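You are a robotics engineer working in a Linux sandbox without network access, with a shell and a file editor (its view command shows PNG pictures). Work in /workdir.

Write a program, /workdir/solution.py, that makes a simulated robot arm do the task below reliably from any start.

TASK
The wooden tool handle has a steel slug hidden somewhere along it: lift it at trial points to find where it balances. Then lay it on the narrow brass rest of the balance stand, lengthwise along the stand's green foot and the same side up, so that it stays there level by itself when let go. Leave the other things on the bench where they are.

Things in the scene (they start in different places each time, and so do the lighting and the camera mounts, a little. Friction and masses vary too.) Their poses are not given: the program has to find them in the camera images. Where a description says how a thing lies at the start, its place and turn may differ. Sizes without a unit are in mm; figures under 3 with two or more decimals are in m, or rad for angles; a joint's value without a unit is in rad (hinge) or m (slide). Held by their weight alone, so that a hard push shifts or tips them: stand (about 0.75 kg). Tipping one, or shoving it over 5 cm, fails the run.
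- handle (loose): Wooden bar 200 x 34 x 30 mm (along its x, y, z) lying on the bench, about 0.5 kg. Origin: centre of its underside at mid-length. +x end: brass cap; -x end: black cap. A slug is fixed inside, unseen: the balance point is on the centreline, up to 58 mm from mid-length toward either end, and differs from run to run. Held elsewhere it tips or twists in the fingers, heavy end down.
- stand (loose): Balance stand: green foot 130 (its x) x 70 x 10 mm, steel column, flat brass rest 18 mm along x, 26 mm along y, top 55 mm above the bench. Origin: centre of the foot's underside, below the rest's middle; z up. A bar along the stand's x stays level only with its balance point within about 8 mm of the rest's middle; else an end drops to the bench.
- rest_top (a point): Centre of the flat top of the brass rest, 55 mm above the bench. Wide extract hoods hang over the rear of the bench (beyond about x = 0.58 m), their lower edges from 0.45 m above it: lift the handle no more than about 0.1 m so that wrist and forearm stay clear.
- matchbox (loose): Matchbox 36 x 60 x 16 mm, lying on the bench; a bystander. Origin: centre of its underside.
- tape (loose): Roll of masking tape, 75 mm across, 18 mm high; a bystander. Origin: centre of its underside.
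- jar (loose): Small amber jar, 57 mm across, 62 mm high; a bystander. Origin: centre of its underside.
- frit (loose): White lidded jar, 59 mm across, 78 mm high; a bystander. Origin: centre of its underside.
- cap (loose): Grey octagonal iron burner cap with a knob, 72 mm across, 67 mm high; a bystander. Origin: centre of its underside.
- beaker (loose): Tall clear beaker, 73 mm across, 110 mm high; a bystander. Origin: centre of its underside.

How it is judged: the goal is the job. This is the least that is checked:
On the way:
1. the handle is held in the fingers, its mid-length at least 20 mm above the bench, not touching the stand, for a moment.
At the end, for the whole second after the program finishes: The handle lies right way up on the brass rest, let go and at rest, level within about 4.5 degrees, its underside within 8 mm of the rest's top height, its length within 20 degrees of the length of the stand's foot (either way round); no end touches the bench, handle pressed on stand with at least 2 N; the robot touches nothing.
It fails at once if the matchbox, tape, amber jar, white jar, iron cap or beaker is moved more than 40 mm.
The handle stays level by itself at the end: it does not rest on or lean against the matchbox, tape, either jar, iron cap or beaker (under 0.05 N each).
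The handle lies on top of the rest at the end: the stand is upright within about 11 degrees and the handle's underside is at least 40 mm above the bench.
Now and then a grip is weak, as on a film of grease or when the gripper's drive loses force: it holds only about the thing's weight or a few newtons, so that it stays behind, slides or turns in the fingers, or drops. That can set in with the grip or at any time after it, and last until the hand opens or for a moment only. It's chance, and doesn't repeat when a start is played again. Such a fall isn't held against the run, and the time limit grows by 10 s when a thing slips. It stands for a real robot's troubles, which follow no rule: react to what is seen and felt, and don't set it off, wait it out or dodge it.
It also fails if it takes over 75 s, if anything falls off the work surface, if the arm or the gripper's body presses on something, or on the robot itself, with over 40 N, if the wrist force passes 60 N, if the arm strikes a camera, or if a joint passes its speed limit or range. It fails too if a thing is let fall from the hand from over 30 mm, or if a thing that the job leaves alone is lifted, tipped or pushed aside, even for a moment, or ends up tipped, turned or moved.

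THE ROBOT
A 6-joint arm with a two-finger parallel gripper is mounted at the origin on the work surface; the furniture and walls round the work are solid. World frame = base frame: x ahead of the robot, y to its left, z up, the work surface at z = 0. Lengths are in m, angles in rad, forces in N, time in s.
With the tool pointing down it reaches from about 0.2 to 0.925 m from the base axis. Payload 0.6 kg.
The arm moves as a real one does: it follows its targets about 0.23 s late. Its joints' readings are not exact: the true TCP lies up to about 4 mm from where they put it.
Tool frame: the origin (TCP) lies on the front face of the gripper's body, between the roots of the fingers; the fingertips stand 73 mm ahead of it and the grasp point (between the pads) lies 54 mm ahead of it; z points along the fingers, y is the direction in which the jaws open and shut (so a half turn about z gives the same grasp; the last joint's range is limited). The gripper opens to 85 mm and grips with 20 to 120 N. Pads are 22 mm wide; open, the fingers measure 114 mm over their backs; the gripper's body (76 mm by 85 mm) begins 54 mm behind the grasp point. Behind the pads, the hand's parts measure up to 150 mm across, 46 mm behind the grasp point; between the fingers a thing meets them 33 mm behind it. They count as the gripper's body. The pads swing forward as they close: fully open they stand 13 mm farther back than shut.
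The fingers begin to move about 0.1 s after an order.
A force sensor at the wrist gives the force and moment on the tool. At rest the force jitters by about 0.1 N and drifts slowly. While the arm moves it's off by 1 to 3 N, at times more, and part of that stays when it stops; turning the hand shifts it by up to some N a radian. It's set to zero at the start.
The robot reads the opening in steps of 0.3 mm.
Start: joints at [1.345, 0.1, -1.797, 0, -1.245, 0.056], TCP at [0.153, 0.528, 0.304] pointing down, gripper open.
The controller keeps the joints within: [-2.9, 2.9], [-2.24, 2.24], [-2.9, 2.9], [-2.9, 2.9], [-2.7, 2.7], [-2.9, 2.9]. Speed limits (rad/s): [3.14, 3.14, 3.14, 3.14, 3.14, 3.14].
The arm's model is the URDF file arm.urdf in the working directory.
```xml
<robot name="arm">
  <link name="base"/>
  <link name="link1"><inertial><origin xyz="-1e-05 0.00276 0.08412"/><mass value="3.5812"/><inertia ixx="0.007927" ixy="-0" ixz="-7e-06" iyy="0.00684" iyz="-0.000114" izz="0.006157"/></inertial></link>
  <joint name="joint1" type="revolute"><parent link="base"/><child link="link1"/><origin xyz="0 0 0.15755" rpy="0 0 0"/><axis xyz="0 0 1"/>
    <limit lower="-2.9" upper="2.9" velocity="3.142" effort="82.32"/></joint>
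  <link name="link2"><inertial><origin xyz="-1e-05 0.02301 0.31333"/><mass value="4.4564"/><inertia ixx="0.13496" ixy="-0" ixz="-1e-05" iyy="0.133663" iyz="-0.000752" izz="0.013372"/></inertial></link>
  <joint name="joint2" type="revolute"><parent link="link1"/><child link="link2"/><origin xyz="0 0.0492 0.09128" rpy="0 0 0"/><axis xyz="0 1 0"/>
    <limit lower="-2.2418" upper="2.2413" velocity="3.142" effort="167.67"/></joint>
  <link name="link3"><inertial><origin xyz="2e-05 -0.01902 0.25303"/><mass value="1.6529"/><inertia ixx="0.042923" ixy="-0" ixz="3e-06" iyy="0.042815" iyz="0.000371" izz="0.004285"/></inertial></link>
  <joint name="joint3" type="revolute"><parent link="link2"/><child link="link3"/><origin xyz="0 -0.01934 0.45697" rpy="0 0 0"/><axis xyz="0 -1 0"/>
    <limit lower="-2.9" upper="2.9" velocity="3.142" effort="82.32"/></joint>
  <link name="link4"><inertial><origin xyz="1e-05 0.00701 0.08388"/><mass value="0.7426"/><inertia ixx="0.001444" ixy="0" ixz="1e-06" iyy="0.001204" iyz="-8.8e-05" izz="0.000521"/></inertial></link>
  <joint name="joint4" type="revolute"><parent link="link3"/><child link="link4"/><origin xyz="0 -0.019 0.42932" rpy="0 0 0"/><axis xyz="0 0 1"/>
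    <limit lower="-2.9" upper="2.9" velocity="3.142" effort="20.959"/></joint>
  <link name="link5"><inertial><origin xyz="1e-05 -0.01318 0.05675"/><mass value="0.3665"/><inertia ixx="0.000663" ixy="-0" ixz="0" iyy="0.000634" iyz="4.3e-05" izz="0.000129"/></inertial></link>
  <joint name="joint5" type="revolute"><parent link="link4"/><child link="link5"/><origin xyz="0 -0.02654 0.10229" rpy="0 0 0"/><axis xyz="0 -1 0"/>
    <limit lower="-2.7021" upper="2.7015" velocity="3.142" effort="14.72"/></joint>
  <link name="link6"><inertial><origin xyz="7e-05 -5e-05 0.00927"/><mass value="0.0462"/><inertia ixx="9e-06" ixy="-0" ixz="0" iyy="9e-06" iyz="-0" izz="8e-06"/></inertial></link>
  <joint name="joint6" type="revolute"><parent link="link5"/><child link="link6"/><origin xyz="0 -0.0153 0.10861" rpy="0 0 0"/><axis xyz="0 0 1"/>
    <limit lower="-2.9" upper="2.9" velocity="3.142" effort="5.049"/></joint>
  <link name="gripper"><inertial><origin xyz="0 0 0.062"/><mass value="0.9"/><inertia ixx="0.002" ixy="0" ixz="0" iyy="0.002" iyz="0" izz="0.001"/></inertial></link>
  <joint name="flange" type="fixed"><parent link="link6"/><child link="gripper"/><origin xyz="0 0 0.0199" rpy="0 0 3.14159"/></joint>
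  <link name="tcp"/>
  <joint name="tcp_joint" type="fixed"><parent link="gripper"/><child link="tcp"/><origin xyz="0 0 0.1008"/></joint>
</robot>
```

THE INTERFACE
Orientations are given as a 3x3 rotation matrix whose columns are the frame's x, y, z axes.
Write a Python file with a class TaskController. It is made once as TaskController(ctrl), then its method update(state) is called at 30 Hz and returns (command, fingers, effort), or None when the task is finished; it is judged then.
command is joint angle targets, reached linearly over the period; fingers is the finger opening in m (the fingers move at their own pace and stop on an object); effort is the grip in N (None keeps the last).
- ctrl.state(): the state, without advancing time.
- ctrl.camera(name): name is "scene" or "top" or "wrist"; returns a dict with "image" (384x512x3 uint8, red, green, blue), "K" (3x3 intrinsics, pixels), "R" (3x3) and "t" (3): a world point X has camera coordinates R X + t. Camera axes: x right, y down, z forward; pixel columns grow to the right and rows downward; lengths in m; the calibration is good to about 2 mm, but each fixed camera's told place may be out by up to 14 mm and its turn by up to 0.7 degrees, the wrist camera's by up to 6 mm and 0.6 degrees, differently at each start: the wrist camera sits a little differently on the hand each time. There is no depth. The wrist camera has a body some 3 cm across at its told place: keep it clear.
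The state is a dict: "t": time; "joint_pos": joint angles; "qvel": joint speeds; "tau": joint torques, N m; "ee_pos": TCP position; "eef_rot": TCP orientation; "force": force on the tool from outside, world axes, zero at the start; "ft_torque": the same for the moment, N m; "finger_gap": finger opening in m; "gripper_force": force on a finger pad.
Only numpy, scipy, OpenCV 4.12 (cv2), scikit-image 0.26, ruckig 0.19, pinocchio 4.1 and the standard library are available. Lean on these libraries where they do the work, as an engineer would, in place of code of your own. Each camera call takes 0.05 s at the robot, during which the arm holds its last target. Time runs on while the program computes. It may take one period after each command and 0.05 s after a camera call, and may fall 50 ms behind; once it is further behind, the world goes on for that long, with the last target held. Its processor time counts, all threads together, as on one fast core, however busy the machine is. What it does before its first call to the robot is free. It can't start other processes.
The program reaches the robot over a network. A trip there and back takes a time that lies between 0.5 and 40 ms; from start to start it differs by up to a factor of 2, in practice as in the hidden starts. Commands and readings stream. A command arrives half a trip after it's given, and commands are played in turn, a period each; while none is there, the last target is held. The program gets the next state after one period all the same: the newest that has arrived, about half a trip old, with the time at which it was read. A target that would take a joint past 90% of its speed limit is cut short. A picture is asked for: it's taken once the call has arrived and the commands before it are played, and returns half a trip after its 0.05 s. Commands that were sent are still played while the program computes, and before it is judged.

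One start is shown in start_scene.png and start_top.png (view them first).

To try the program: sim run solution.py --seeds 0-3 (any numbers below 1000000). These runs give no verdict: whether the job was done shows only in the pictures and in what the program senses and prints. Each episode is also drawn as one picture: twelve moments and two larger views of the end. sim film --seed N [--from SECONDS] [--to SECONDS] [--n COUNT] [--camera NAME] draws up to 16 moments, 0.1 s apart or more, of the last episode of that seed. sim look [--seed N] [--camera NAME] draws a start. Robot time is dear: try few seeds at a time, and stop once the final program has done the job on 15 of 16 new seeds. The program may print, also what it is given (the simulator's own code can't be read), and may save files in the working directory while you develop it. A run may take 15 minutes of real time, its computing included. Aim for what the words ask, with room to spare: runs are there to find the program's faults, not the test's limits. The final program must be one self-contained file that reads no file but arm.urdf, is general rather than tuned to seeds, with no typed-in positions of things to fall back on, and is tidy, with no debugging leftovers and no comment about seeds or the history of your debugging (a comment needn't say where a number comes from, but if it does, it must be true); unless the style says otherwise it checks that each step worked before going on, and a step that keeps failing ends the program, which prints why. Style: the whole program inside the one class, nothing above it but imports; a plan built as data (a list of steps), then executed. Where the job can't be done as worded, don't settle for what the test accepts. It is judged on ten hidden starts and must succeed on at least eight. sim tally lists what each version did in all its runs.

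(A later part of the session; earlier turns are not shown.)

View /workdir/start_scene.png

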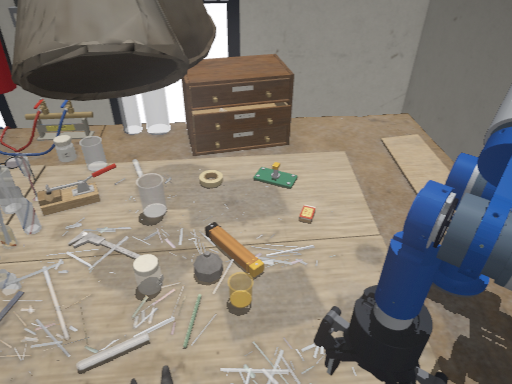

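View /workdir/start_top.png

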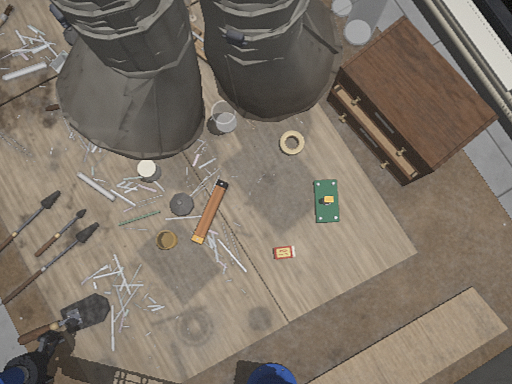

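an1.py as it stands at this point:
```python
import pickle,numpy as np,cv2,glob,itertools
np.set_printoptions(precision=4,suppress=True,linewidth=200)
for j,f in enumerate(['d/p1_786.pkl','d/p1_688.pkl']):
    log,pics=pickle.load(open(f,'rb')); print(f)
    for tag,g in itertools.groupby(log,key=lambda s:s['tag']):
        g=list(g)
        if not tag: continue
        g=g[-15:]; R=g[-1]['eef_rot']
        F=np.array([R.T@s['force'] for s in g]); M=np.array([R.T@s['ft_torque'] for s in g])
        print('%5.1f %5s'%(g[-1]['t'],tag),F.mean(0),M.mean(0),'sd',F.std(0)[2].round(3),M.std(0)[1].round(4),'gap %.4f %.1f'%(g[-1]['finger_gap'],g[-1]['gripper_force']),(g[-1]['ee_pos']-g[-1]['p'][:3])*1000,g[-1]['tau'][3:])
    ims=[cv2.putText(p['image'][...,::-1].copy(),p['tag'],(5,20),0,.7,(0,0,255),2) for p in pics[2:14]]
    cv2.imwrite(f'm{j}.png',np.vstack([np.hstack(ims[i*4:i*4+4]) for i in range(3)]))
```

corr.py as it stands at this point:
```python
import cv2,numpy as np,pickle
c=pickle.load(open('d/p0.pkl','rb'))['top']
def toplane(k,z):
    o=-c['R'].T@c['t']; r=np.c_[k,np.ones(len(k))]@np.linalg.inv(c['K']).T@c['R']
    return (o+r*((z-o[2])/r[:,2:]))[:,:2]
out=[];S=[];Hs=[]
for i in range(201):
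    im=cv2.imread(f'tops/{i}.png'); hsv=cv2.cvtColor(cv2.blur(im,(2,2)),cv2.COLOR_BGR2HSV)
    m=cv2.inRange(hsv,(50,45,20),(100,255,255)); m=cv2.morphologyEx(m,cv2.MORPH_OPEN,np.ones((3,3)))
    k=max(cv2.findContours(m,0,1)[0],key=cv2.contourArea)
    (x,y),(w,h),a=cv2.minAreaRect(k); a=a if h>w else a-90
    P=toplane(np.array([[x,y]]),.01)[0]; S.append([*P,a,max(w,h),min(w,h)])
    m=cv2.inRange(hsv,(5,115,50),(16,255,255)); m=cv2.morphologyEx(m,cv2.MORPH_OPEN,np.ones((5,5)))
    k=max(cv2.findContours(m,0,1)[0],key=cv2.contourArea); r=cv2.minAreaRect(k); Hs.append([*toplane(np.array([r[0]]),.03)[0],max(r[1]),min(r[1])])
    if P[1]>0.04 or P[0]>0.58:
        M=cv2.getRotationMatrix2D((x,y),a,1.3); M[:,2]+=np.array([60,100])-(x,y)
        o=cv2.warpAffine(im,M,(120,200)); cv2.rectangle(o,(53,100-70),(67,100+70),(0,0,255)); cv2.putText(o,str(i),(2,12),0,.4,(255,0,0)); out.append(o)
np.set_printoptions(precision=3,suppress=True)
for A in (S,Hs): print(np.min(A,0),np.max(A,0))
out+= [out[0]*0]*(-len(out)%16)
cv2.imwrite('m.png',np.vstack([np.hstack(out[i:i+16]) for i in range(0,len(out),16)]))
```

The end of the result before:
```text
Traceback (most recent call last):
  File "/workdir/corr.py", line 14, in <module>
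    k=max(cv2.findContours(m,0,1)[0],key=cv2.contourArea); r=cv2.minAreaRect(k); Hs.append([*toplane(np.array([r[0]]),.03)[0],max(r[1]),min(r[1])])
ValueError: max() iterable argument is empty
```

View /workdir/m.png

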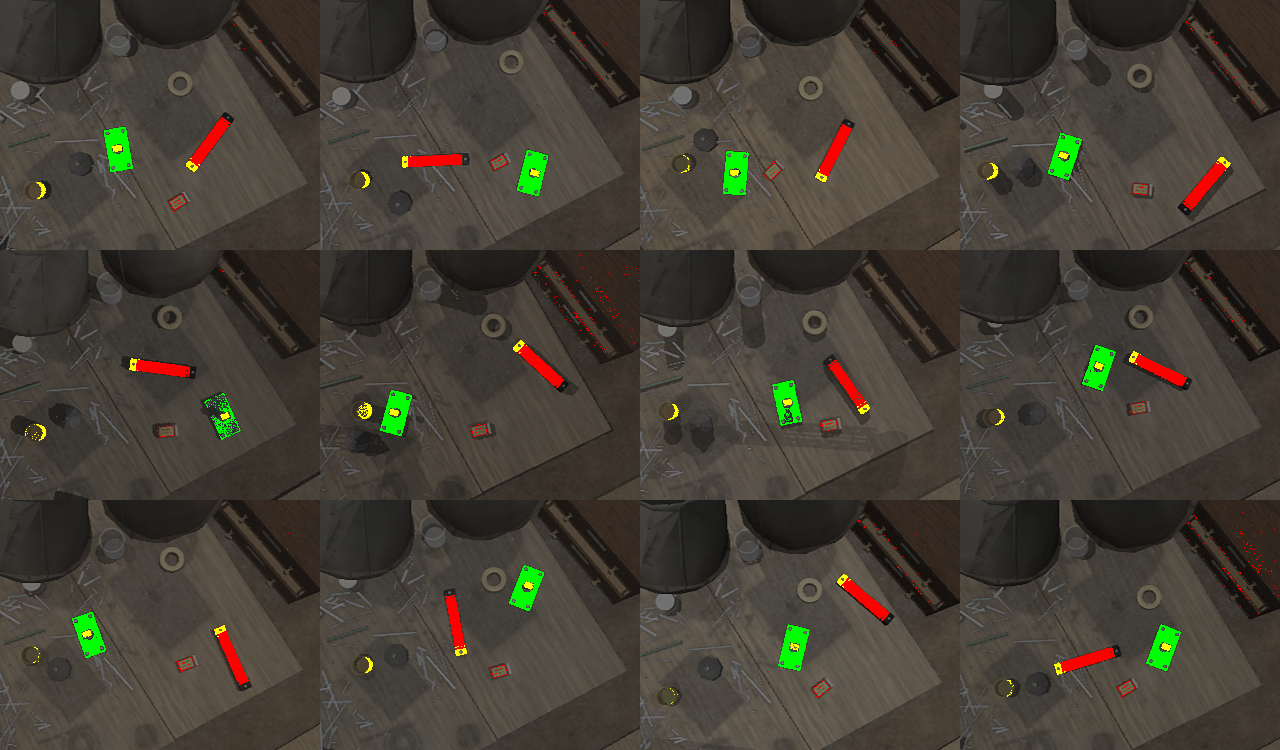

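```bash
cd /workdir; cat > col2.py <<'E'
import cv2,numpy as np
R=[]
for i in range(201):
    im=cv2.imread(f'tops/{i}.png'); hsv=cv2.cvtColor(cv2.blur(im,(3,3)),cv2.COLOR_BGR2HSV)
    f=cv2.blur(im,(3,3)).astype('f4')+1
    s=np.log(f[...,2]/f[...,0])*(hsv[...,0]<17); s[:120]=0; s[:,380:]=0; s[:,:150]=0; s[300:]=0; s[:190,345:]=0
    e=cv2.erode(s,np.ones((5,5))); y,x=np.unravel_index(cv2.blur(e,(3,3)).argmax(),e.shape)
    g=cv2.erode(np.log(f[...,1]/f[...,2]),np.ones((5,5))); g[:120]=0;g[300:]=0; g[:,:150]=0; v,u=np.unravel_index(g.argmax(),g.shape)
    b=np.median(hsv[150:280,200:360].reshape(-1,3),0)
    R.append([i,*hsv[y,x],*hsv[v,u],*b,np.percentile(hsv[150:280,200:360,1],90)])
R=np.array(R); np.set_printoptions(suppress=True,linewidth=200)
print(np.percentile(R,[0,2,10,50,90,98,100],axis=0).round())
idx=list(np.argsort(R[:,2])[:4])+list(np.argsort(R[:,5])[:2])+list(np.argsort(R[:,8])[-2:])+list(np.argsort(R[:,9])[[0,1,-1,-2]]); print(R[idx])
out=[cv2.imread(f'tops/{i}.png')[70:320,110:430] for i in idx]
cv2.imwrite('m.png',np.vstack([np.hstack(out[i*4:i*4+4]) for i in range(3)]))
E
python3 col2.py
```

View /workdir/m.png

```text
[[  0.  11. 109. 130.  68.  64.  95.  15.  28. 140.  43.]
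 [  4.  11. 117. 141.  71.  71. 110.  16.  38. 144.  46.]
 [ 20.  12. 121. 148.  72.  78. 119.  16.  41. 149.  49.]
 [100.  13. 127. 173.  75.  92. 133.  17.  48. 162.  55.]
 [180.  13. 132. 194.  77.  96. 152.  18.  53. 176.  61.]
 [196.  14. 135. 208.  78. 100. 163.  19.  59. 182.  65.]
 [200.  15. 137. 214.  79. 102. 170.  21.  61. 184.  67.]]
[[177.  13. 109. 169.  74.  91. 132.  17.  51. 169.  56.]
 [ 71.  13. 111. 168.  72.  70. 121.  18.  52. 161.  57.]
 [121.  13. 115. 142.  75.  86. 125.  18.  42. 155.  48.]
 [138.  12. 117. 179.  74.  76. 141.  17.  46. 163.  55.]
 [ 20.  12. 126. 142.  72.  64. 108.  18.  47. 141.  52.]
 [197.  12. 123. 160.  68.  69. 119.  16.  59. 158.  64.]
 [  8.  12. 135. 191.  73.  93. 148.  17.  60. 184.  65.]
 [ 99.  14. 132. 156.  75.  93. 135.  17.  61. 166.  67.]
 [ 94.  13. 128. 140.  76.  99. 131.  18.  41. 140.  50.]
 [ 20.  12. 126. 142.  72.  64. 108.  18.  47. 141.  52.]
 [  8.  12. 135. 191.  73.  93. 148.  17.  60. 184.  65.]
 [  4.  13. 128. 205.  74.  92. 158.  18.  48. 183.  56.]]
```

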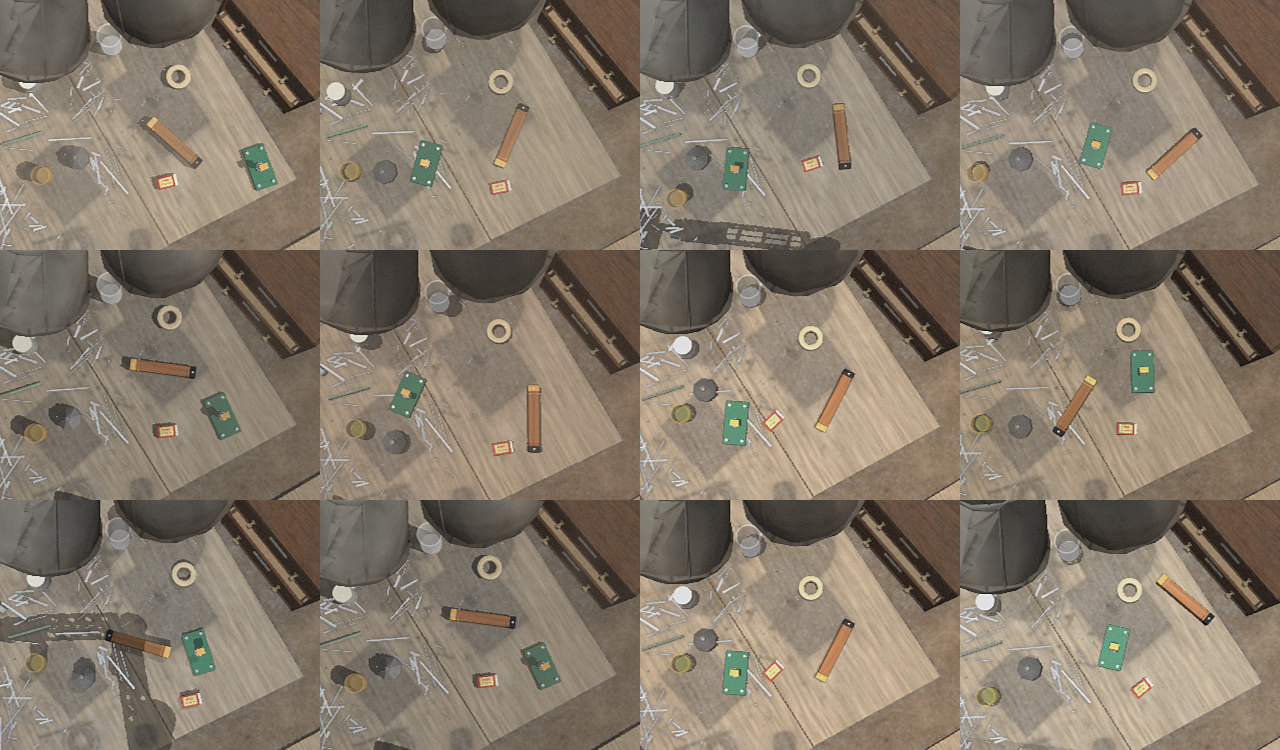

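```bash
cd /workdir; sed -i 's/(5,115,50),(16,255,255)); m=/(5,90,50),(16,255,255)); m[:120]=0; m[:190,345:]=0; m[:,380:]=0; m[300:]=0; m[:,:150]=0; m=/' corr.py; python3 corr.py; python3 - <<'E'
import pickle,cv2,numpy as np
out=[]
for f in ['d/p1_786.pkl','d/p1_688.pkl']:
    log,pics=pickle.load(open('/workdir/'+f,'rb'))
    for k in (2,5,7):
        im=pics[k]['image']; h=cv2.cvtColor(cv2.GaussianBlur(im,(3,3),0),cv2.COLOR_RGB2HSV)
        out.append(np.hstack([im[...,::-1],cv2.applyColorMap(np.clip(h[...,0].astype(int)*8,0,255).astype('u1'),cv2.COLORMAP_TURBO),cv2.applyColorMap(h[...,1],cv2.COLORMAP_TURBO)]))
cv2.imwrite('/workdir/m1.png',np.vstack(out[1:]))
E
```

View /workdir/m.png

View /workdir/m1.png

```text
[  0.372  -0.303 -23.962  40.     21.   ] [ 0.673  0.245 23.629 44.038 23.507]
[ 0.369 -0.314 12.    10.   ] [ 0.647  0.256 56.349 12.588]
```

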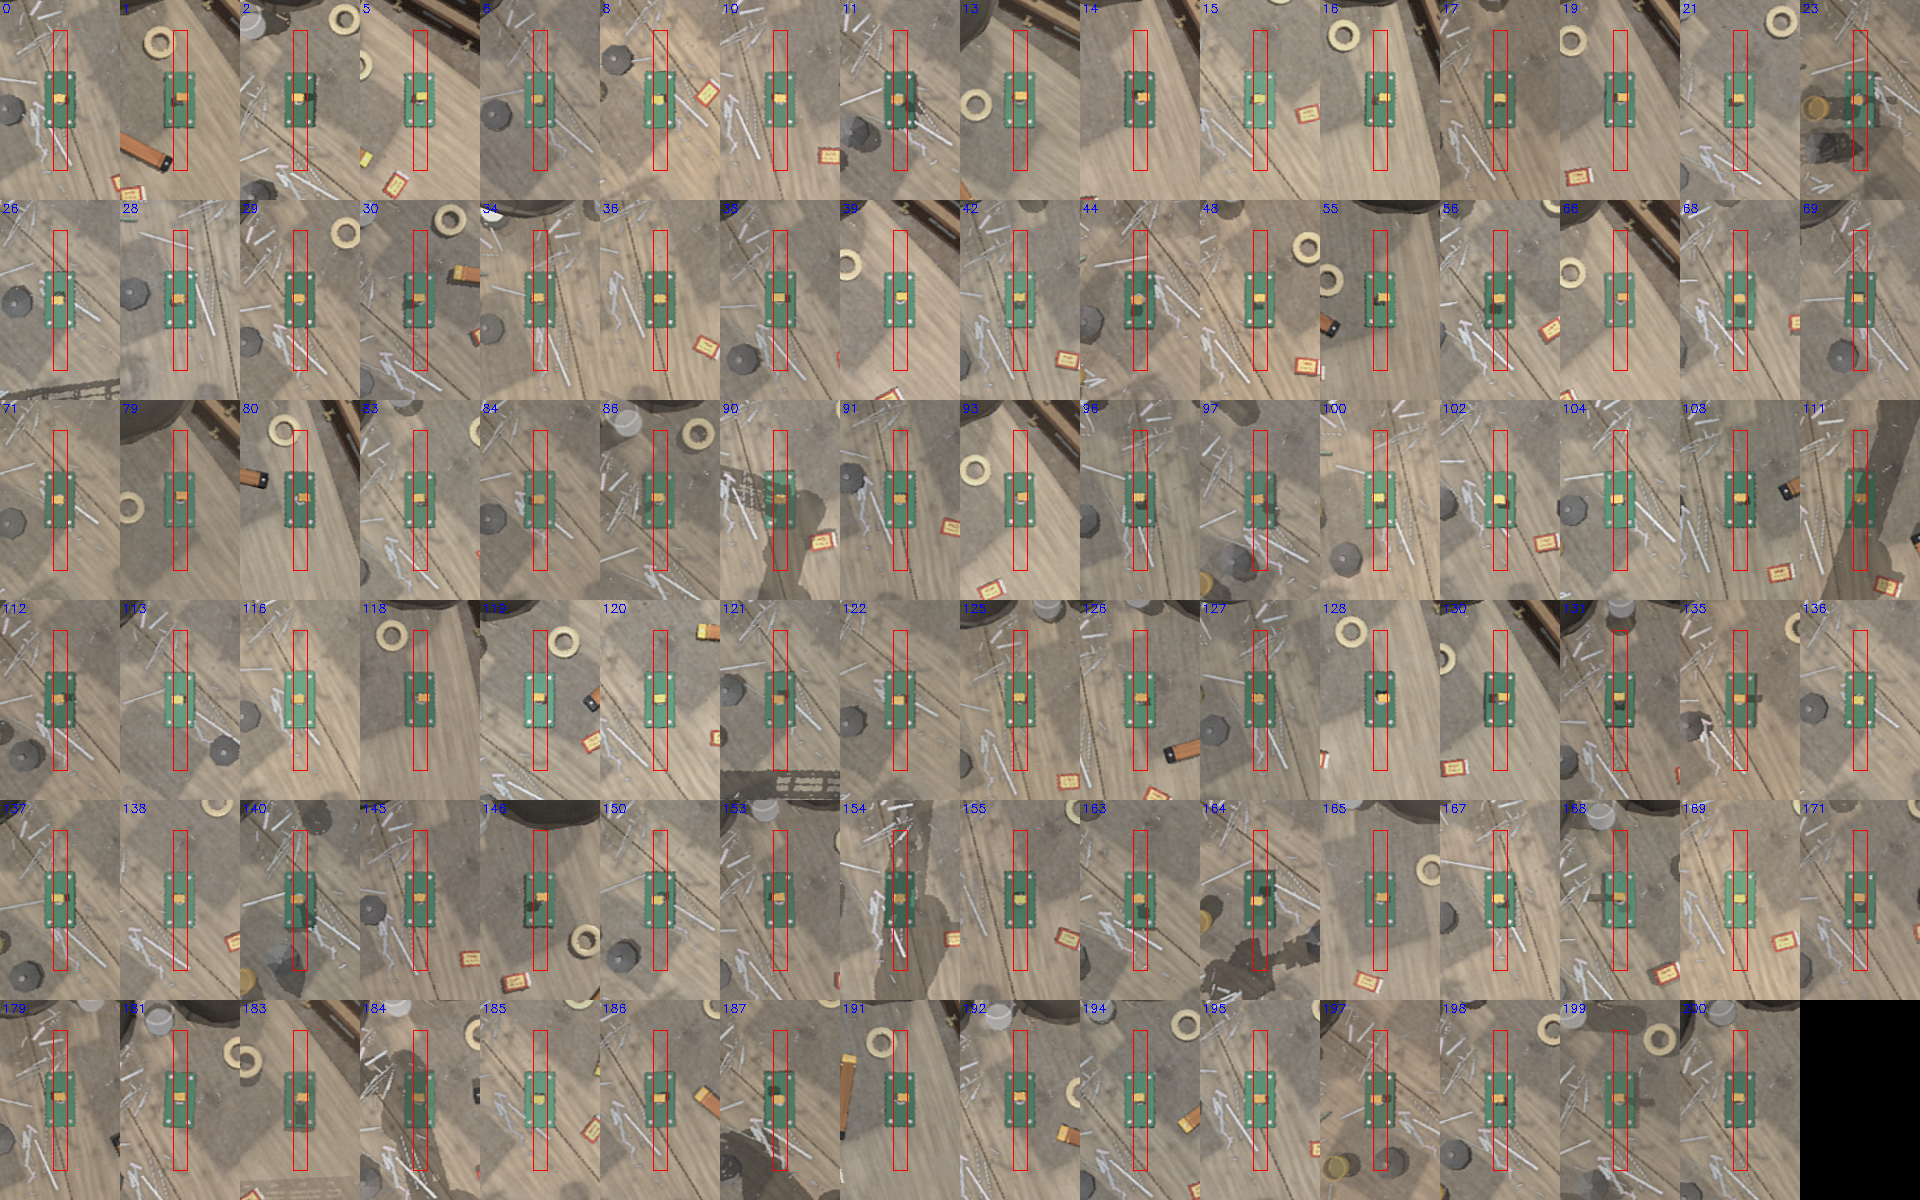

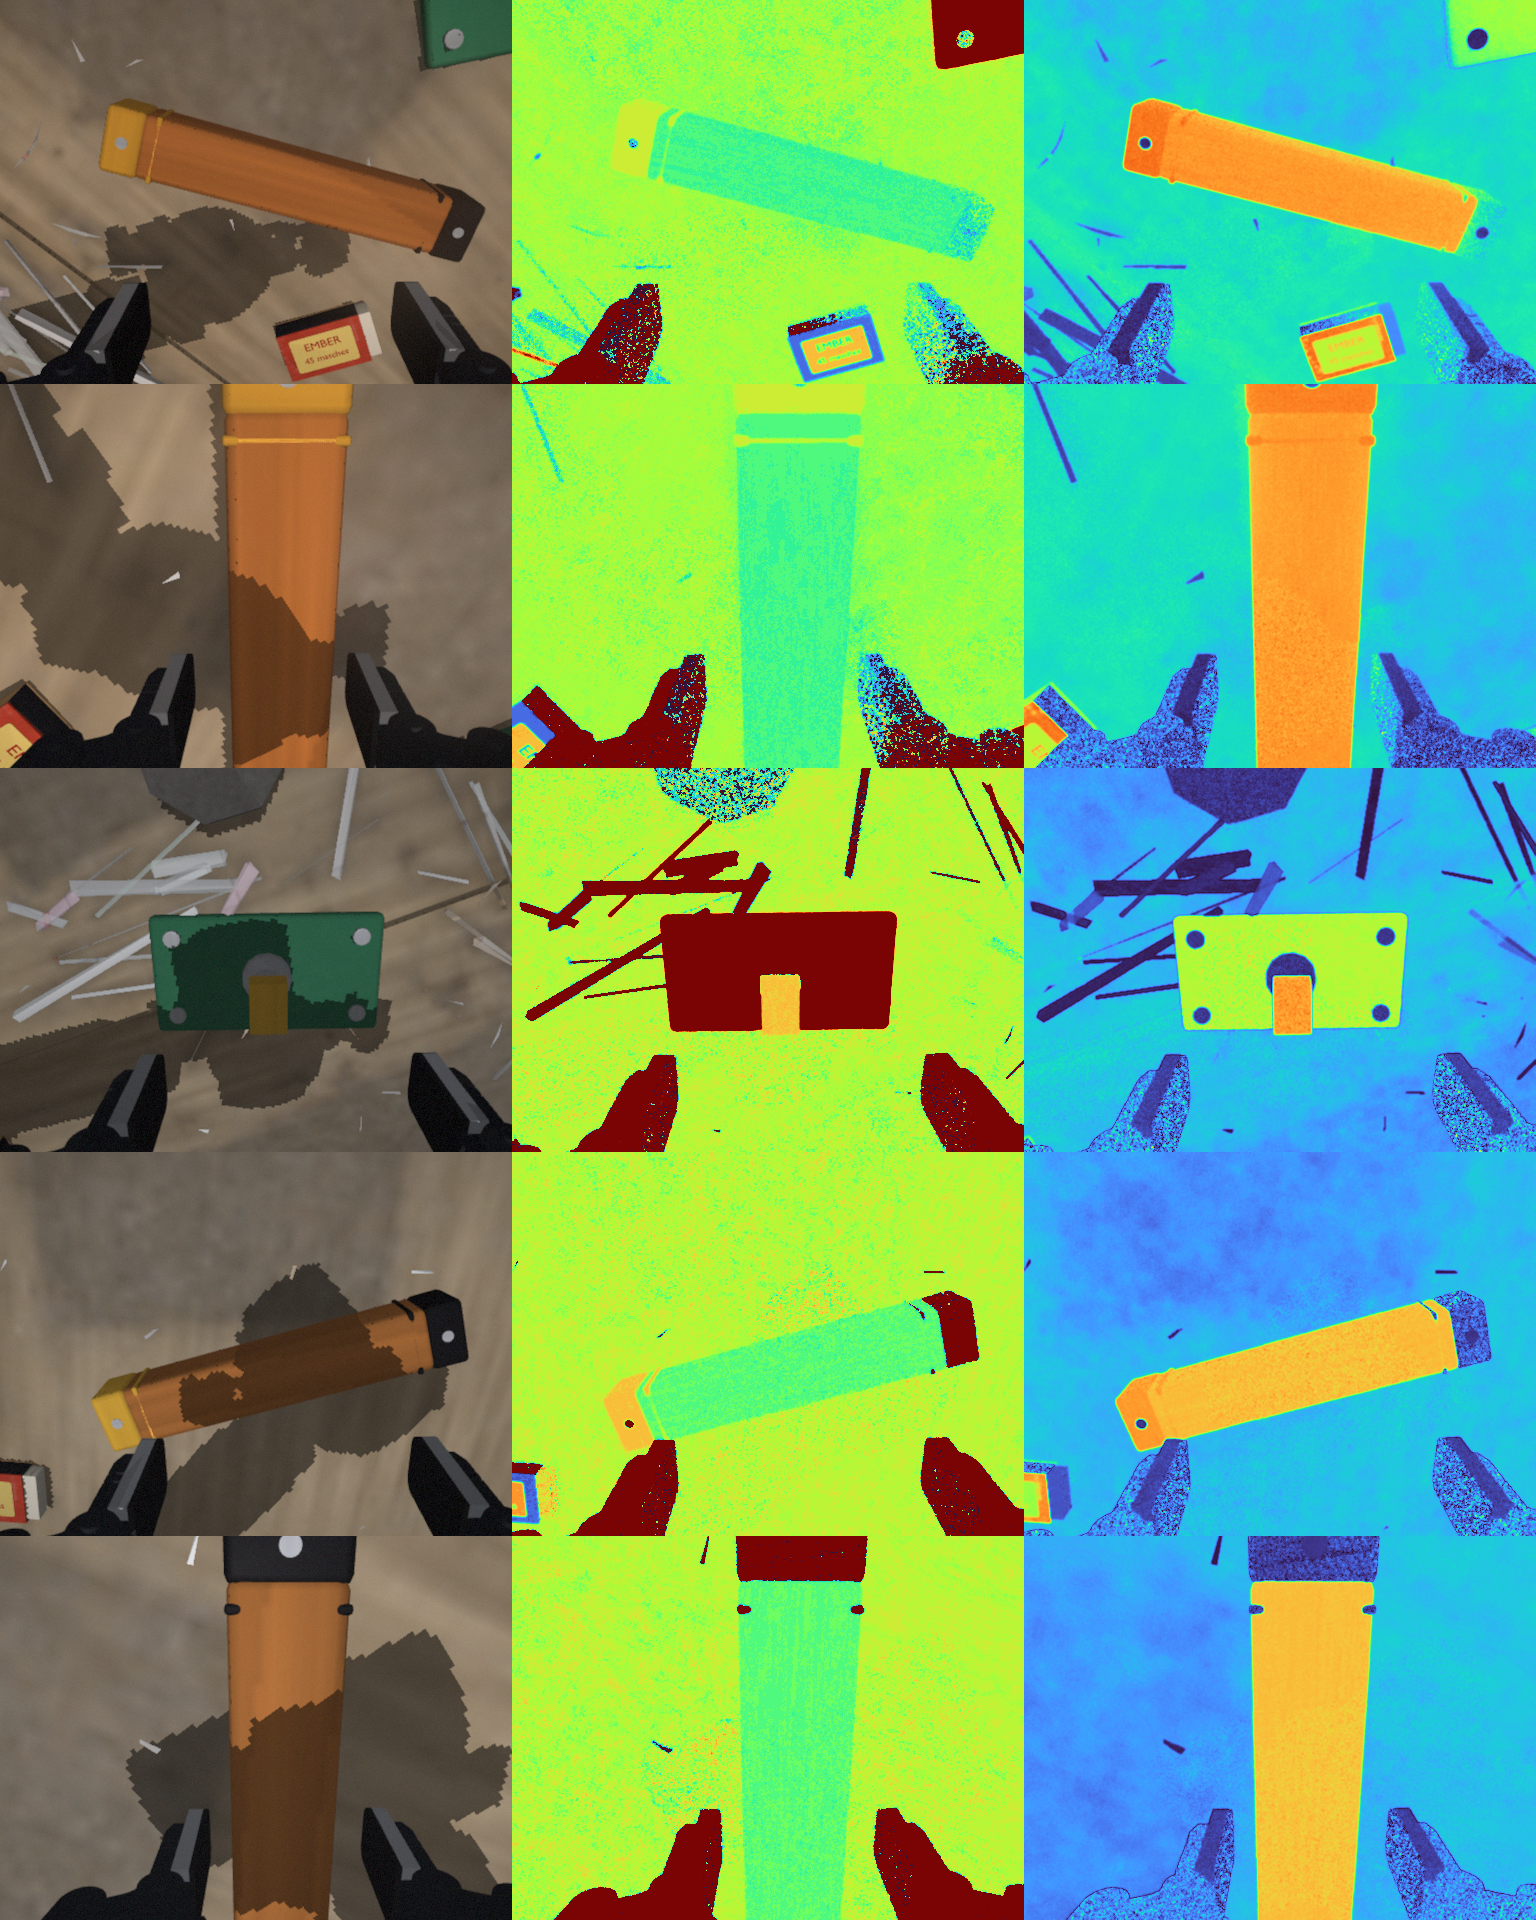

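```bash
cd /workdir; cat > an2.py <<'E'
import pickle,cv2,numpy as np
np.set_printoptions(precision=4,suppress=True,linewidth=200)
log,pics=pickle.load(open('d/p1_688.pkl','rb'))
for s in log:
    if 16.8<s['t']<18.9 or 28.4<s['t']<30.9: print('%.3f'%s['t'],s['tag'],'%.2f %.2f'%(s['p'][2]*1e3,s['ee_pos'][2]*1e3),s['force'],'%.1f %.1f'%(s['finger_gap']*1e3,s['gripper_force']))
cv2.imwrite('m1.png',np.hstack([cv2.resize(p['image'][...,::-1],None,fx=2,fy=2) for p in pics[:2]]))
out=[]
for i in [197,97,140,23,131,86,177,20,94,8,164,111]:
    im=cv2.imread(f'tops/{i}.png'); f=np.log(cv2.GaussianBlur(im.astype('f4'),(0,0),1.5)+1)
    w=f[...,2]-f[...,0]; b=np.median(w[130:300,150:380])
    out.append(cv2.applyColorMap(np.clip((w-b)*350+128,0,255).astype('u1'),cv2.COLORMAP_TURBO)[70:320,110:430])
cv2.imwrite('m.png',np.vstack([np.hstack(out[i*4:i*4+4]) for i in range(3)]))
E
python3 an2.py
```

View /workdir/m.png

View /workdir/m1.png

```text
16.808 open 83.00 83.04 [ 0.1955 -0.6315 -0.0436] 56.1 0.0
16.842 open 83.00 83.03 [ 0.3704 -0.6964 -0.065 ] 56.1 0.0
16.875 open 83.00 83.03 [ 0.3209 -0.6877 -0.0338] 56.1 0.0
16.908 open 83.00 83.02 [ 0.3704 -0.7748 -0.0337] 56.1 0.0
17.008 shut 83.00 83.01 [ 0.3401 -0.8042 -0.0434] 56.1 0.0
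17.042 shut 83.00 83.00 [ 0.2094 -0.8441  0.0497] 56.1 0.0
17.075 shut 83.00 83.00 [ 0.2682 -0.6884 -0.0594] 56.1 0.0
17.108 shut 83.00 83.01 [ 0.3507 -0.7288 -0.0473] 53.5 0.0
17.142 shut 83.00 83.00 [ 0.3152 -0.6912 -0.1394] 48.8 0.0
17.175 shut 83.00 83.00 [ 0.32   -0.7582 -0.1176] 44.2 0.0
17.208 shut 83.00 83.00 [ 0.3496 -0.7732 -0.2081] 39.2 0.0
17.242 shut 83.00 83.08 [2.3128 0.9077 4.55  ] 34.2 4.9
17.275 shut 83.00 83.43 [0.3786 0.2554 5.1882] 32.9 63.9
17.308 shut 83.00 83.43 [-0.2987  0.1407  3.5895] 32.9 63.6
17.342 shut 83.00 83.42 [ 0.0141 -0.2348  3.2863] 32.9 63.6
17.375 shut 83.00 83.43 [-0.002  -0.3631  3.23  ] 32.9 63.6
17.408 shut 83.00 83.42 [ 0.0397 -0.2998  3.2418] 32.9 63.6
17.442 shut 83.00 83.42 [-0.0523 -0.3224  3.3039] 32.9 63.6
17.475 shut 83.00 83.42 [-0.0547 -0.179   3.3094] 32.9 63.6
17.508 shut 83.00 83.42 [-0.0431 -0.3816  3.3224] 32.9 63.6
17.542 shut 83.00 83.42 [-0.0255 -0.3266  3.4364] 32.9 63.6
17.575 shut 83.00 83.42 [-0.1313 -0.3299  3.3262] 32.9 63.6
17.608 shut 83.00 83.43 [-0.1231 -0.2037  3.3435] 32.9 63.6
17.642 shut 83.00 83.42 [-0.0251 -0.3315  3.3317] 32.9 63.6
17.675 shut 83.00 83.42 [-0.0621 -0.3378  3.2845] 32.9 63.6
17.708 shut 83.00 83.43 [-0.1275 -0.3664  3.2776] 32.9 63.6
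17.742 shut 83.00 83.42 [-0.1319 -0.3165  3.3458] 32.9 63.6
17.775 shut 83.00 83.42 [-0.0049 -0.2681  3.3271] 32.9 63.6
17.808 shut 83.00 83.43 [-0.0836 -0.2564  3.2569] 32.9 63.6
17.842 shut 83.00 83.42 [-0.0816 -0.2394  3.3135] 32.9 63.6
17.875 shut 83.00 83.42 [-0.0726 -0.2978  3.2601] 32.9 63.6
17.908 shut 83.00 83.42 [-0.2894 -0.1821  4.0141] 32.9 63.6
17.942 shut 83.00 83.42 [-0.3573 -0.2094  4.4415] 32.9 63.6
17.975 shut 83.00 83.42 [-0.3814 -0.118   4.483 ] 32.9 63.6
18.008 shut 83.00 83.42 [-0.3466 -0.2087  4.5024] 32.9 63.6
18.042 shut 83.00 83.42 [-0.3343 -0.1726  4.4115] 32.9 63.6
18.075 shut 83.00 83.42 [-0.2963 -0.1791  4.4678] 32.9 63.6
18.108 shut 83.00 83.42 [-0.3193 -0.1573  4.4088] 32.9 63.6
18.142 shut 83.00 83.42 [-0.3301 -0.2289  4.5286] 32.9 63.6
18.175 shut 83.00 83.42 [-0.2574 -0.1544  4.3882] 32.9 63.6
18.275  83.03 83.42 [-0.3737 -0.1701  4.3945] 32.9 63.6
18.308  83.25 83.42 [-0.3591 -0.2585  4.5277] 32.9 63.6
18.342  83.81 83.42 [-0.316  -0.249   4.3947] 32.9 63.6
18.375  84.68 83.42 [-0.3556 -0.1442  4.4297] 32.9 63.6
18.408  85.68 83.42 [ 0.0498 -0.3153  4.0564] 32.9 63.6
18.442  86.68 83.42 [ 0.5725 -0.4268  3.4107] 32.9 63.6
18.475  87.68 83.43 [ 1.573  -0.746   2.2736] 32.9 63.5
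18.508  88.68 83.44 [ 1.4569 -1.4458 -1.0164] 32.9 63.1
18.542  89.65 83.50 [ 0.8084 -1.0444 -3.1556] 32.9 62.7
18.575  90.43 83.64 [ 0.2171 -0.7244 -4.7393] 32.9 62.6
18.608  90.86 83.91 [-0.0291 -0.4384 -6.2791] 32.9 62.4
18.642  90.99 84.41 [-0.2292 -0.3605 -6.0657] 32.9 62.4
18.675  91.00 85.14 [ 0.3832 -0.6467 -5.6828] 32.9 62.4
18.708 up8 91.00 85.91 [ 0.3328 -0.6619 -5.5204] 32.9 62.4
18.742 up8 91.00 86.66 [ 0.0556 -0.932  -5.2186] 32.9 62.4
18.775 up8 91.00 87.37 [ 0.2916 -0.7494 -5.2716] 32.9 62.4
18.808 up8 91.00 88.03 [ 0.4912 -0.1036 -5.3796] 32.9 62.4
18.842 up8 91.00 88.61 [ 0.0281 -0.3709 -5.6734] 32.9 62.4
18.875 up8 91.00 89.12 [ 0.4231 -0.6024 -5.6028] 32.9 62.4
28.408 up8 91.00 91.01 [ 0.1387 -0.7147 -5.3367] 32.9 62.4
28.442 up8 91.00 91.01 [ 0.1231 -0.7167 -5.3534] 32.9 62.4
28.475 up8 91.00 91.01 [ 0.0774 -0.7916 -5.3256] 32.9 62.4
28.508  90.97 91.01 [ 0.1168 -0.7039 -5.366 ] 32.9 62.4
28.542  90.76 91.01 [ 0.215  -0.7457 -5.4159] 32.9 62.4
28.575  90.32 91.00 [ 0.3237 -0.7146 -5.314 ] 32.9 62.4
28.608  89.82 90.99 [ 0.1261 -0.715  -5.3917] 32.9 62.4
28.642  89.32 90.95 [ 0.1229 -0.6906 -5.2746] 32.9 62.4
28.675  88.82 90.85 [ 0.2484 -0.7148 -5.0787] 32.9 62.4
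28.708  88.32 90.68 [ 0.2797 -0.4905 -5.3002] 32.9 62.4
28.742  87.82 90.44 [ 0.0059 -0.4977 -5.1594] 32.9 62.4
28.775  87.32 90.14 [ 0.0521 -0.504  -5.2584] 32.9 62.4
28.808  86.82 89.78 [ 0.2345 -0.6868 -5.2878] 32.9 62.4
28.842  86.32 89.37 [ 0.0052 -0.8284 -5.5991] 32.9 62.4
28.875  85.82 88.94 [-0.3247 -0.9157 -5.4868] 32.9 62.4
28.908  85.32 88.48 [ 0.1522 -0.8136 -5.3836] 32.9 62.4
28.942  84.82 88.02 [ 0.436  -0.6052 -5.0628] 32.9 62.4
28.975  84.32 87.54 [ 0.6544 -0.4664 -5.2325] 32.9 62.4
29.008  83.85 87.06 [ 0.5612 -0.8475 -5.1177] 32.9 62.4
29.042  83.57 86.58 [ 0.3717 -0.7646 -5.4152] 32.9 62.4
29.075  83.50 86.10 [ 0.5873 -0.9425 -5.4573] 32.9 62.4
29.108  83.50 85.62 [ 0.439  -0.8237 -5.2841] 32.9 62.4
29.142 down 83.50 85.18 [ 0.6395 -1.1146 -5.3427] 32.9 62.4
29.175 down 83.50 84.79 [ 0.4333 -1.1883 -5.5521] 32.9 62.4
29.208 down 83.50 84.47 [ 0.2727 -1.2393 -5.5603] 32.9 62.4
29.242 down 83.50 84.22 [ 0.2316 -1.1277 -5.6674] 32.9 62.4
29.275 down 83.50 84.03 [ 0.2887 -0.9197 -5.6049] 32.9 62.4
29.308 down 83.50 83.90 [ 0.0974 -0.9065 -5.2071] 32.9 62.4
29.342 down 83.50 83.83 [ 0.283  -0.8138 -4.8455] 32.9 62.5
29.375 down 83.50 83.78 [ 0.1467 -0.9768 -4.772 ] 32.9 62.5
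29.408 down 83.50 83.76 [ 0.1334 -0.9882 -4.5623] 32.9 62.5
29.442 down 83.50 83.74 [ 0.1565 -0.8034 -4.6594] 32.9 62.5
29.475 down 83.50 83.73 [ 0.2626 -0.7721 -4.5925] 32.9 62.6
29.508 down 83.50 83.73 [ 0.0861 -0.703  -4.5525] 32.9 62.6
29.542 down 83.50 83.71 [ 0.0832 -0.6783 -4.4635] 32.9 62.6
29.575 down 83.50 83.70 [ 0.0329 -0.8023 -4.4394] 32.9 62.6
29.608 down 83.50 83.69 [ 0.1025 -0.6978 -4.4043] 32.9 62.6
29.642 down 83.50 83.68 [ 0.1153 -0.7559 -4.3971] 32.9 62.6
29.675 down 83.50 83.67 [ 0.0298 -0.8216 -4.3313] 32.9 62.6
29.708 down 83.50 83.66 [ 0.1229 -0.8063 -4.2605] 32.9 62.6
29.742 down 83.50 83.64 [ 0.1839 -0.7399 -4.1787] 32.9 62.6
29.775 down 83.50 83.64 [ 0.0176 -0.7326 -4.0981] 32.9 62.6
29.808 down 83.50 83.63 [ 0.0747 -0.6943 -4.0682] 32.9 62.6
29.842 down 83.50 83.62 [ 0.0725 -0.8925 -4.0708] 32.9 62.6
29.875 down 83.50 83.61 [ 0.0638 -0.6981 -4.0405] 32.9 62.6
29.908 down 83.50 83.61 [ 0.082  -0.7564 -4.1078] 32.9 62.6
29.942 down 83.50 83.61 [ 0.0649 -0.7623 -4.0132] 32.9 62.6
29.975 down 83.50 83.60 [ 0.049  -0.6964 -3.9223] 32.9 62.6
30.008 down 83.50 83.59 [ 0.0751 -0.8158 -3.8786] 32.9 62.6
30.042 down 83.50 83.59 [-0.0061 -0.8833 -3.8565] 32.9 62.7
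30.075 down 83.50 83.59 [ 0.095  -0.8323 -3.8388] 32.9 62.7
30.108 down 83.50 83.58 [ 0.0935 -0.9707 -3.7982] 32.9 62.7
30.142 rel 83.50 83.57 [ 0.1179 -0.8721 -3.6877] 32.9 62.7
30.175 rel 83.50 83.57 [ 0.2131 -0.8756 -3.7138] 32.9 62.7
30.208 rel 83.50 83.57 [ 0.1478 -0.9339 -3.7236] 32.9 62.7
30.242 rel 83.50 83.58 [-0.4428 -0.6205 -0.6395] 35.2 0.0
30.275 rel 83.50 83.68 [ 0.7062 -0.8846  0.3225] 39.8 0.0
30.308 rel 83.50 83.66 [ 0.381  -0.7201  0.0957] 44.8 0.0
30.342 rel 83.50 83.67 [ 0.4741 -0.773  -0.0424] 49.8 0.0
30.375 rel 83.50 83.67 [ 0.5569 -0.7256 -0.016 ] 54.4 0.0
30.408 rel 83.50 83.66 [ 0.5999 -0.8494 -0.0551] 55.8 0.0
30.442 rel 83.50 83.67 [ 0.6336 -0.9393  0.0152] 56.1 0.0
30.475 rel 83.50 83.66 [ 0.3287 -0.7948 -0.1771] 56.1 0.0
30.508 rel 83.50 83.67 [ 0.5091 -0.8324 -0.099 ] 56.1 0.0
30.542 rel 83.50 83.66 [ 0.4194 -0.8359 -0.0367] 56.1 0.0
30.575 rel 83.50 83.67 [ 0.5353 -0.9862 -0.0092] 56.1 0.0
30.608 rel 83.50 83.66 [ 0.4193 -0.8365 -0.0927] 56.1 0.0
30.642 rel 83.50 83.67 [ 0.4927 -0.8002  0.0066] 56.1 0.0
30.675 rel 83.50 83.67 [ 0.4183 -0.8114 -0.0481] 56.1 0.0
30.708 rel 83.50 83.67 [ 0.5052 -0.7852 -0.033 ] 56.1 0.0
30.742 rel 83.50 83.67 [ 0.3686 -0.7079  0.0088] 56.1 0.0
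30.775 rel 83.50 83.67 [ 0.5379 -0.7184 -0.0023] 56.1 0.0
30.808 rel 83.50 83.67 [ 0.3823 -0.7461  0.1065] 56.1 0.0
30.842 rel 83.50 83.67 [ 0.5134 -0.74    0.068 ] 56.1 0.0
30.875 rel 83.50 83.67 [ 0.475  -0.7921  0.0396] 56.1 0.0
```

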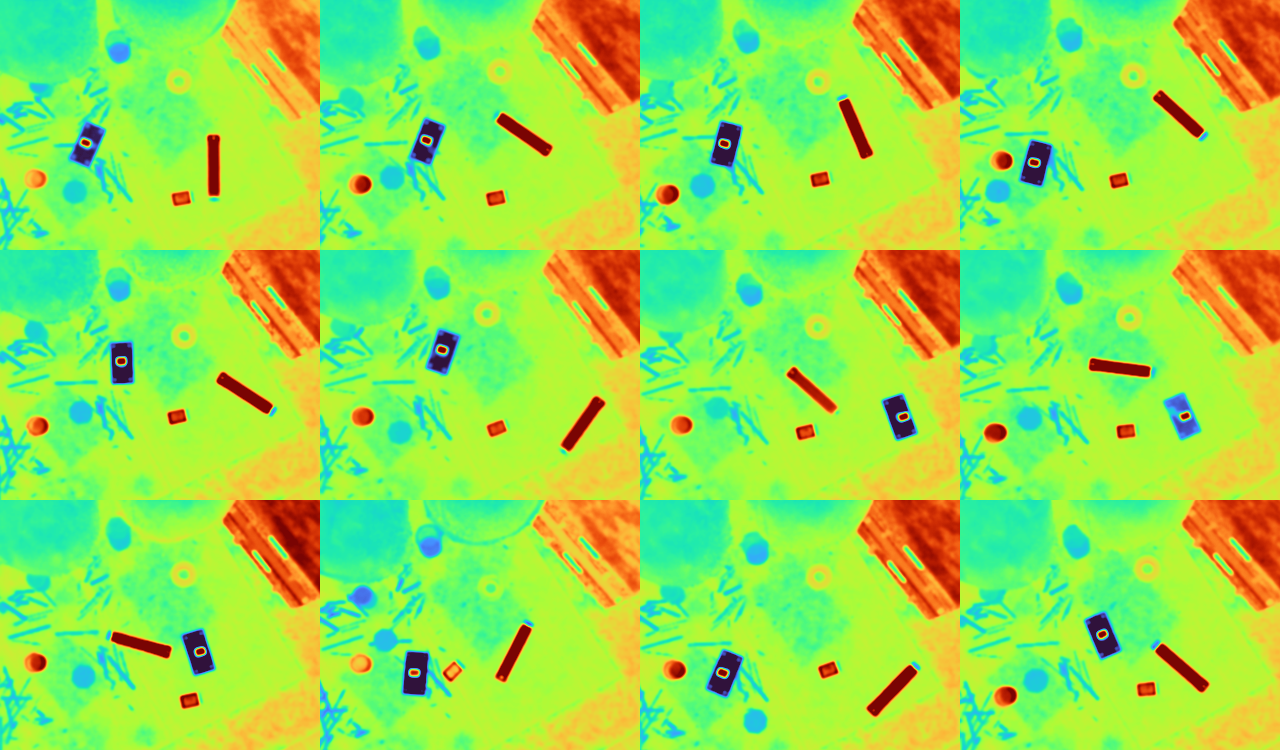

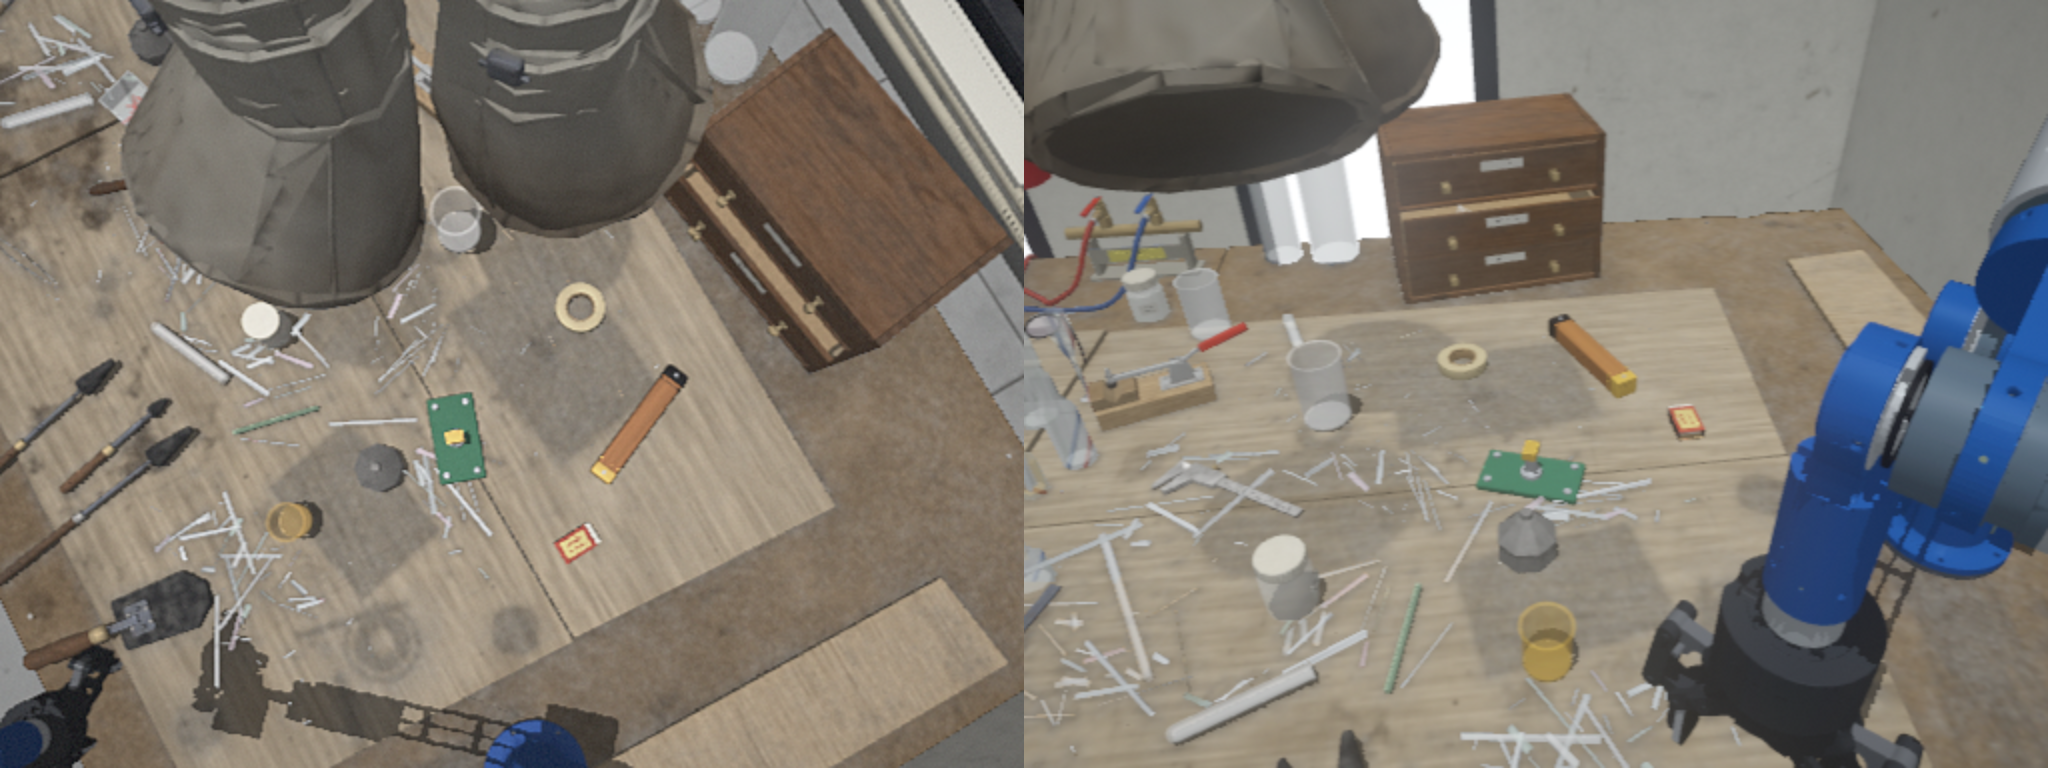

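```bash
cd /workdir; cat > an3.py <<'E'
import pickle,cv2,numpy as np
np.set_printoptions(precision=4,suppress=True,linewidth=200)
for f in ['d/p1_786.pkl','d/p1_688.pkl']:
    log,pics=pickle.load(open(f,'rb'))
    for c in pics[2:10]:
        st=c['st']; Re=st['eef_rot']; print(c['tag'],Re.T@(-c['R'].T@c['t']-st['ee_pos'])*1e3,cv2.Rodrigues(Re.T@c['R'].T)[0].ravel(),(st['ee_pos']-c['p'][:3])*1e3, c['K'][0])
def P(c): return c['K']@np.c_[c['R'],c['t']]
def proj(c,X): x=P(c)@np.r_[X,1]; return x[:2]/x[2]
def ray(c,u,z):
    o=-c['R'].T@c['t']; r=np.r_[u,1]@np.linalg.inv(c['K']).T@c['R']; return o+r*(z-o[2])/r[2]
sc=cv2.resize(pics[1]['image'][...,::-1],None,fx=2,fy=2)
for u in [(165,152),(200,135),(120,143),(280,117),(320,105),(240,100)]:
    for z,col in zip((.45,.5,.55,.6),((0,0,255),(0,255,0),(255,0,0),(0,255,255))):
        X=ray(pics[0],u,z); cv2.circle(sc,tuple((2*proj(pics[1],X)).astype(int)),3,col,-1)
    print(u,ray(pics[0],u,.45),ray(pics[0],u,.55))
for u,z in [((407,185),.14),((333,93),.14),((388,165),.12),((348,116),.12)]:
    X=ray(pics[0],u,z); print(X); cv2.circle(sc,tuple((2*proj(pics[1],X)).astype(int)),3,(255,0,255),-1)
cv2.imwrite('m.png',sc[:400,:700])
E
python3 an3.py
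```

View /workdir/m.png

```text
stand [ 82.5897  -6.9535 -70.7227] [-0.2552 -0.2554  1.554 ] [-0.0212  0.2194  0.1374] [424.8039   0.     260.1099]
stand [ 82.5172  -6.9463 -70.6737] [-0.2551 -0.2555  1.5539] [-0.0105 -0.006   0.0001] [424.8039   0.     260.1099]
stand [ 82.5184  -6.9324 -70.6723] [-0.2551 -0.2555  1.5541] [-0.0017 -0.0047  0.0009] [424.8039   0.     260.1099]
handle [ 82.5621  -6.8913 -70.6556] [-0.2552 -0.2555  1.5541] [ 0.0837 -0.2114 -0.0376] [424.8039   0.     260.1099]
handle [ 82.5194  -6.9326 -70.6749] [-0.2551 -0.2555  1.5541] [ 0.0152 -0.0189  0.0081] [424.8039   0.     260.1099]
open [ 82.5206  -6.9385 -70.6809] [-0.2551 -0.2555  1.554 ] [ 0.0051 -0.011   0.0124] [424.8039   0.     260.1099]
shut [ 82.5182  -6.9396 -70.6734] [-0.2551 -0.2555  1.554 ] [ 0.608  -0.0673  0.4096] [424.8039   0.     260.1099]
up8 [ 82.5199  -6.9393 -70.6731] [-0.2551 -0.2555  1.554 ] [-0.0063 -0.0099 -0.0034] [424.8039   0.     260.1099]
stand [ 82.5395  -6.954  -70.7136] [-0.2552 -0.2554  1.5541] [-0.0328  0.0103  0.1048] [424.8039   0.     260.1099]
stand [ 82.5181  -6.9499 -70.6737] [-0.2551 -0.2554  1.5539] [ 0.0006 -0.0154  0.0043] [424.8039   0.     260.1099]
stand [ 82.519   -6.9374 -70.6758] [-0.2551 -0.2555  1.5541] [ 0.0001 -0.0135  0.0021] [424.8039   0.     260.1099]
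handle [ 82.5703  -7.0019 -70.6872] [-0.2551 -0.2554  1.554 ] [0.031  0.1678 0.0282] [424.8039   0.     260.1099]
handle [ 82.5187  -6.9508 -70.6761] [-0.2551 -0.2555  1.5539] [-0.0065 -0.0206  0.0002] [424.8039   0.     260.1099]
open [ 82.5224  -6.9453 -70.6865] [-0.2551 -0.2555  1.554 ] [ 0.0022 -0.0014  0.0093] [424.8039   0.     260.1099]
shut [ 82.5188  -6.9423 -70.6757] [-0.2551 -0.2555  1.554 ] [ 0.4771 -0.1836  0.421 ] [424.8039   0.     260.1099]
up8 [ 82.5186  -6.9431 -70.6752] [-0.2551 -0.2555  1.554 ] [-0.0151 -0.0447 -0.0021] [424.8039   0.     260.1099]
(165, 152) [0.6054 0.227  0.45  ] [0.5855 0.2076 0.55  ]
(200, 135) [0.6409 0.1552 0.45  ] [0.6172 0.1435 0.55  ]
(120, 143) [0.6245 0.3203 0.45  ] [0.6026 0.2908 0.55  ]
(280, 117) [ 0.6787 -0.0109  0.45  ] [ 0.6509 -0.0046  0.55  ]
(320, 105) [ 0.7041 -0.0946  0.45  ] [ 0.6736 -0.0792  0.55  ]
(240, 100) [0.7153 0.0724 0.45  ] [0.6835 0.0697 0.55  ]
[ 0.5734 -0.3758  0.14  ]
[ 0.8332 -0.1792  0.14  ]
[ 0.6323 -0.3318  0.12  ]
[ 0.7728 -0.2238  0.12  ]
```

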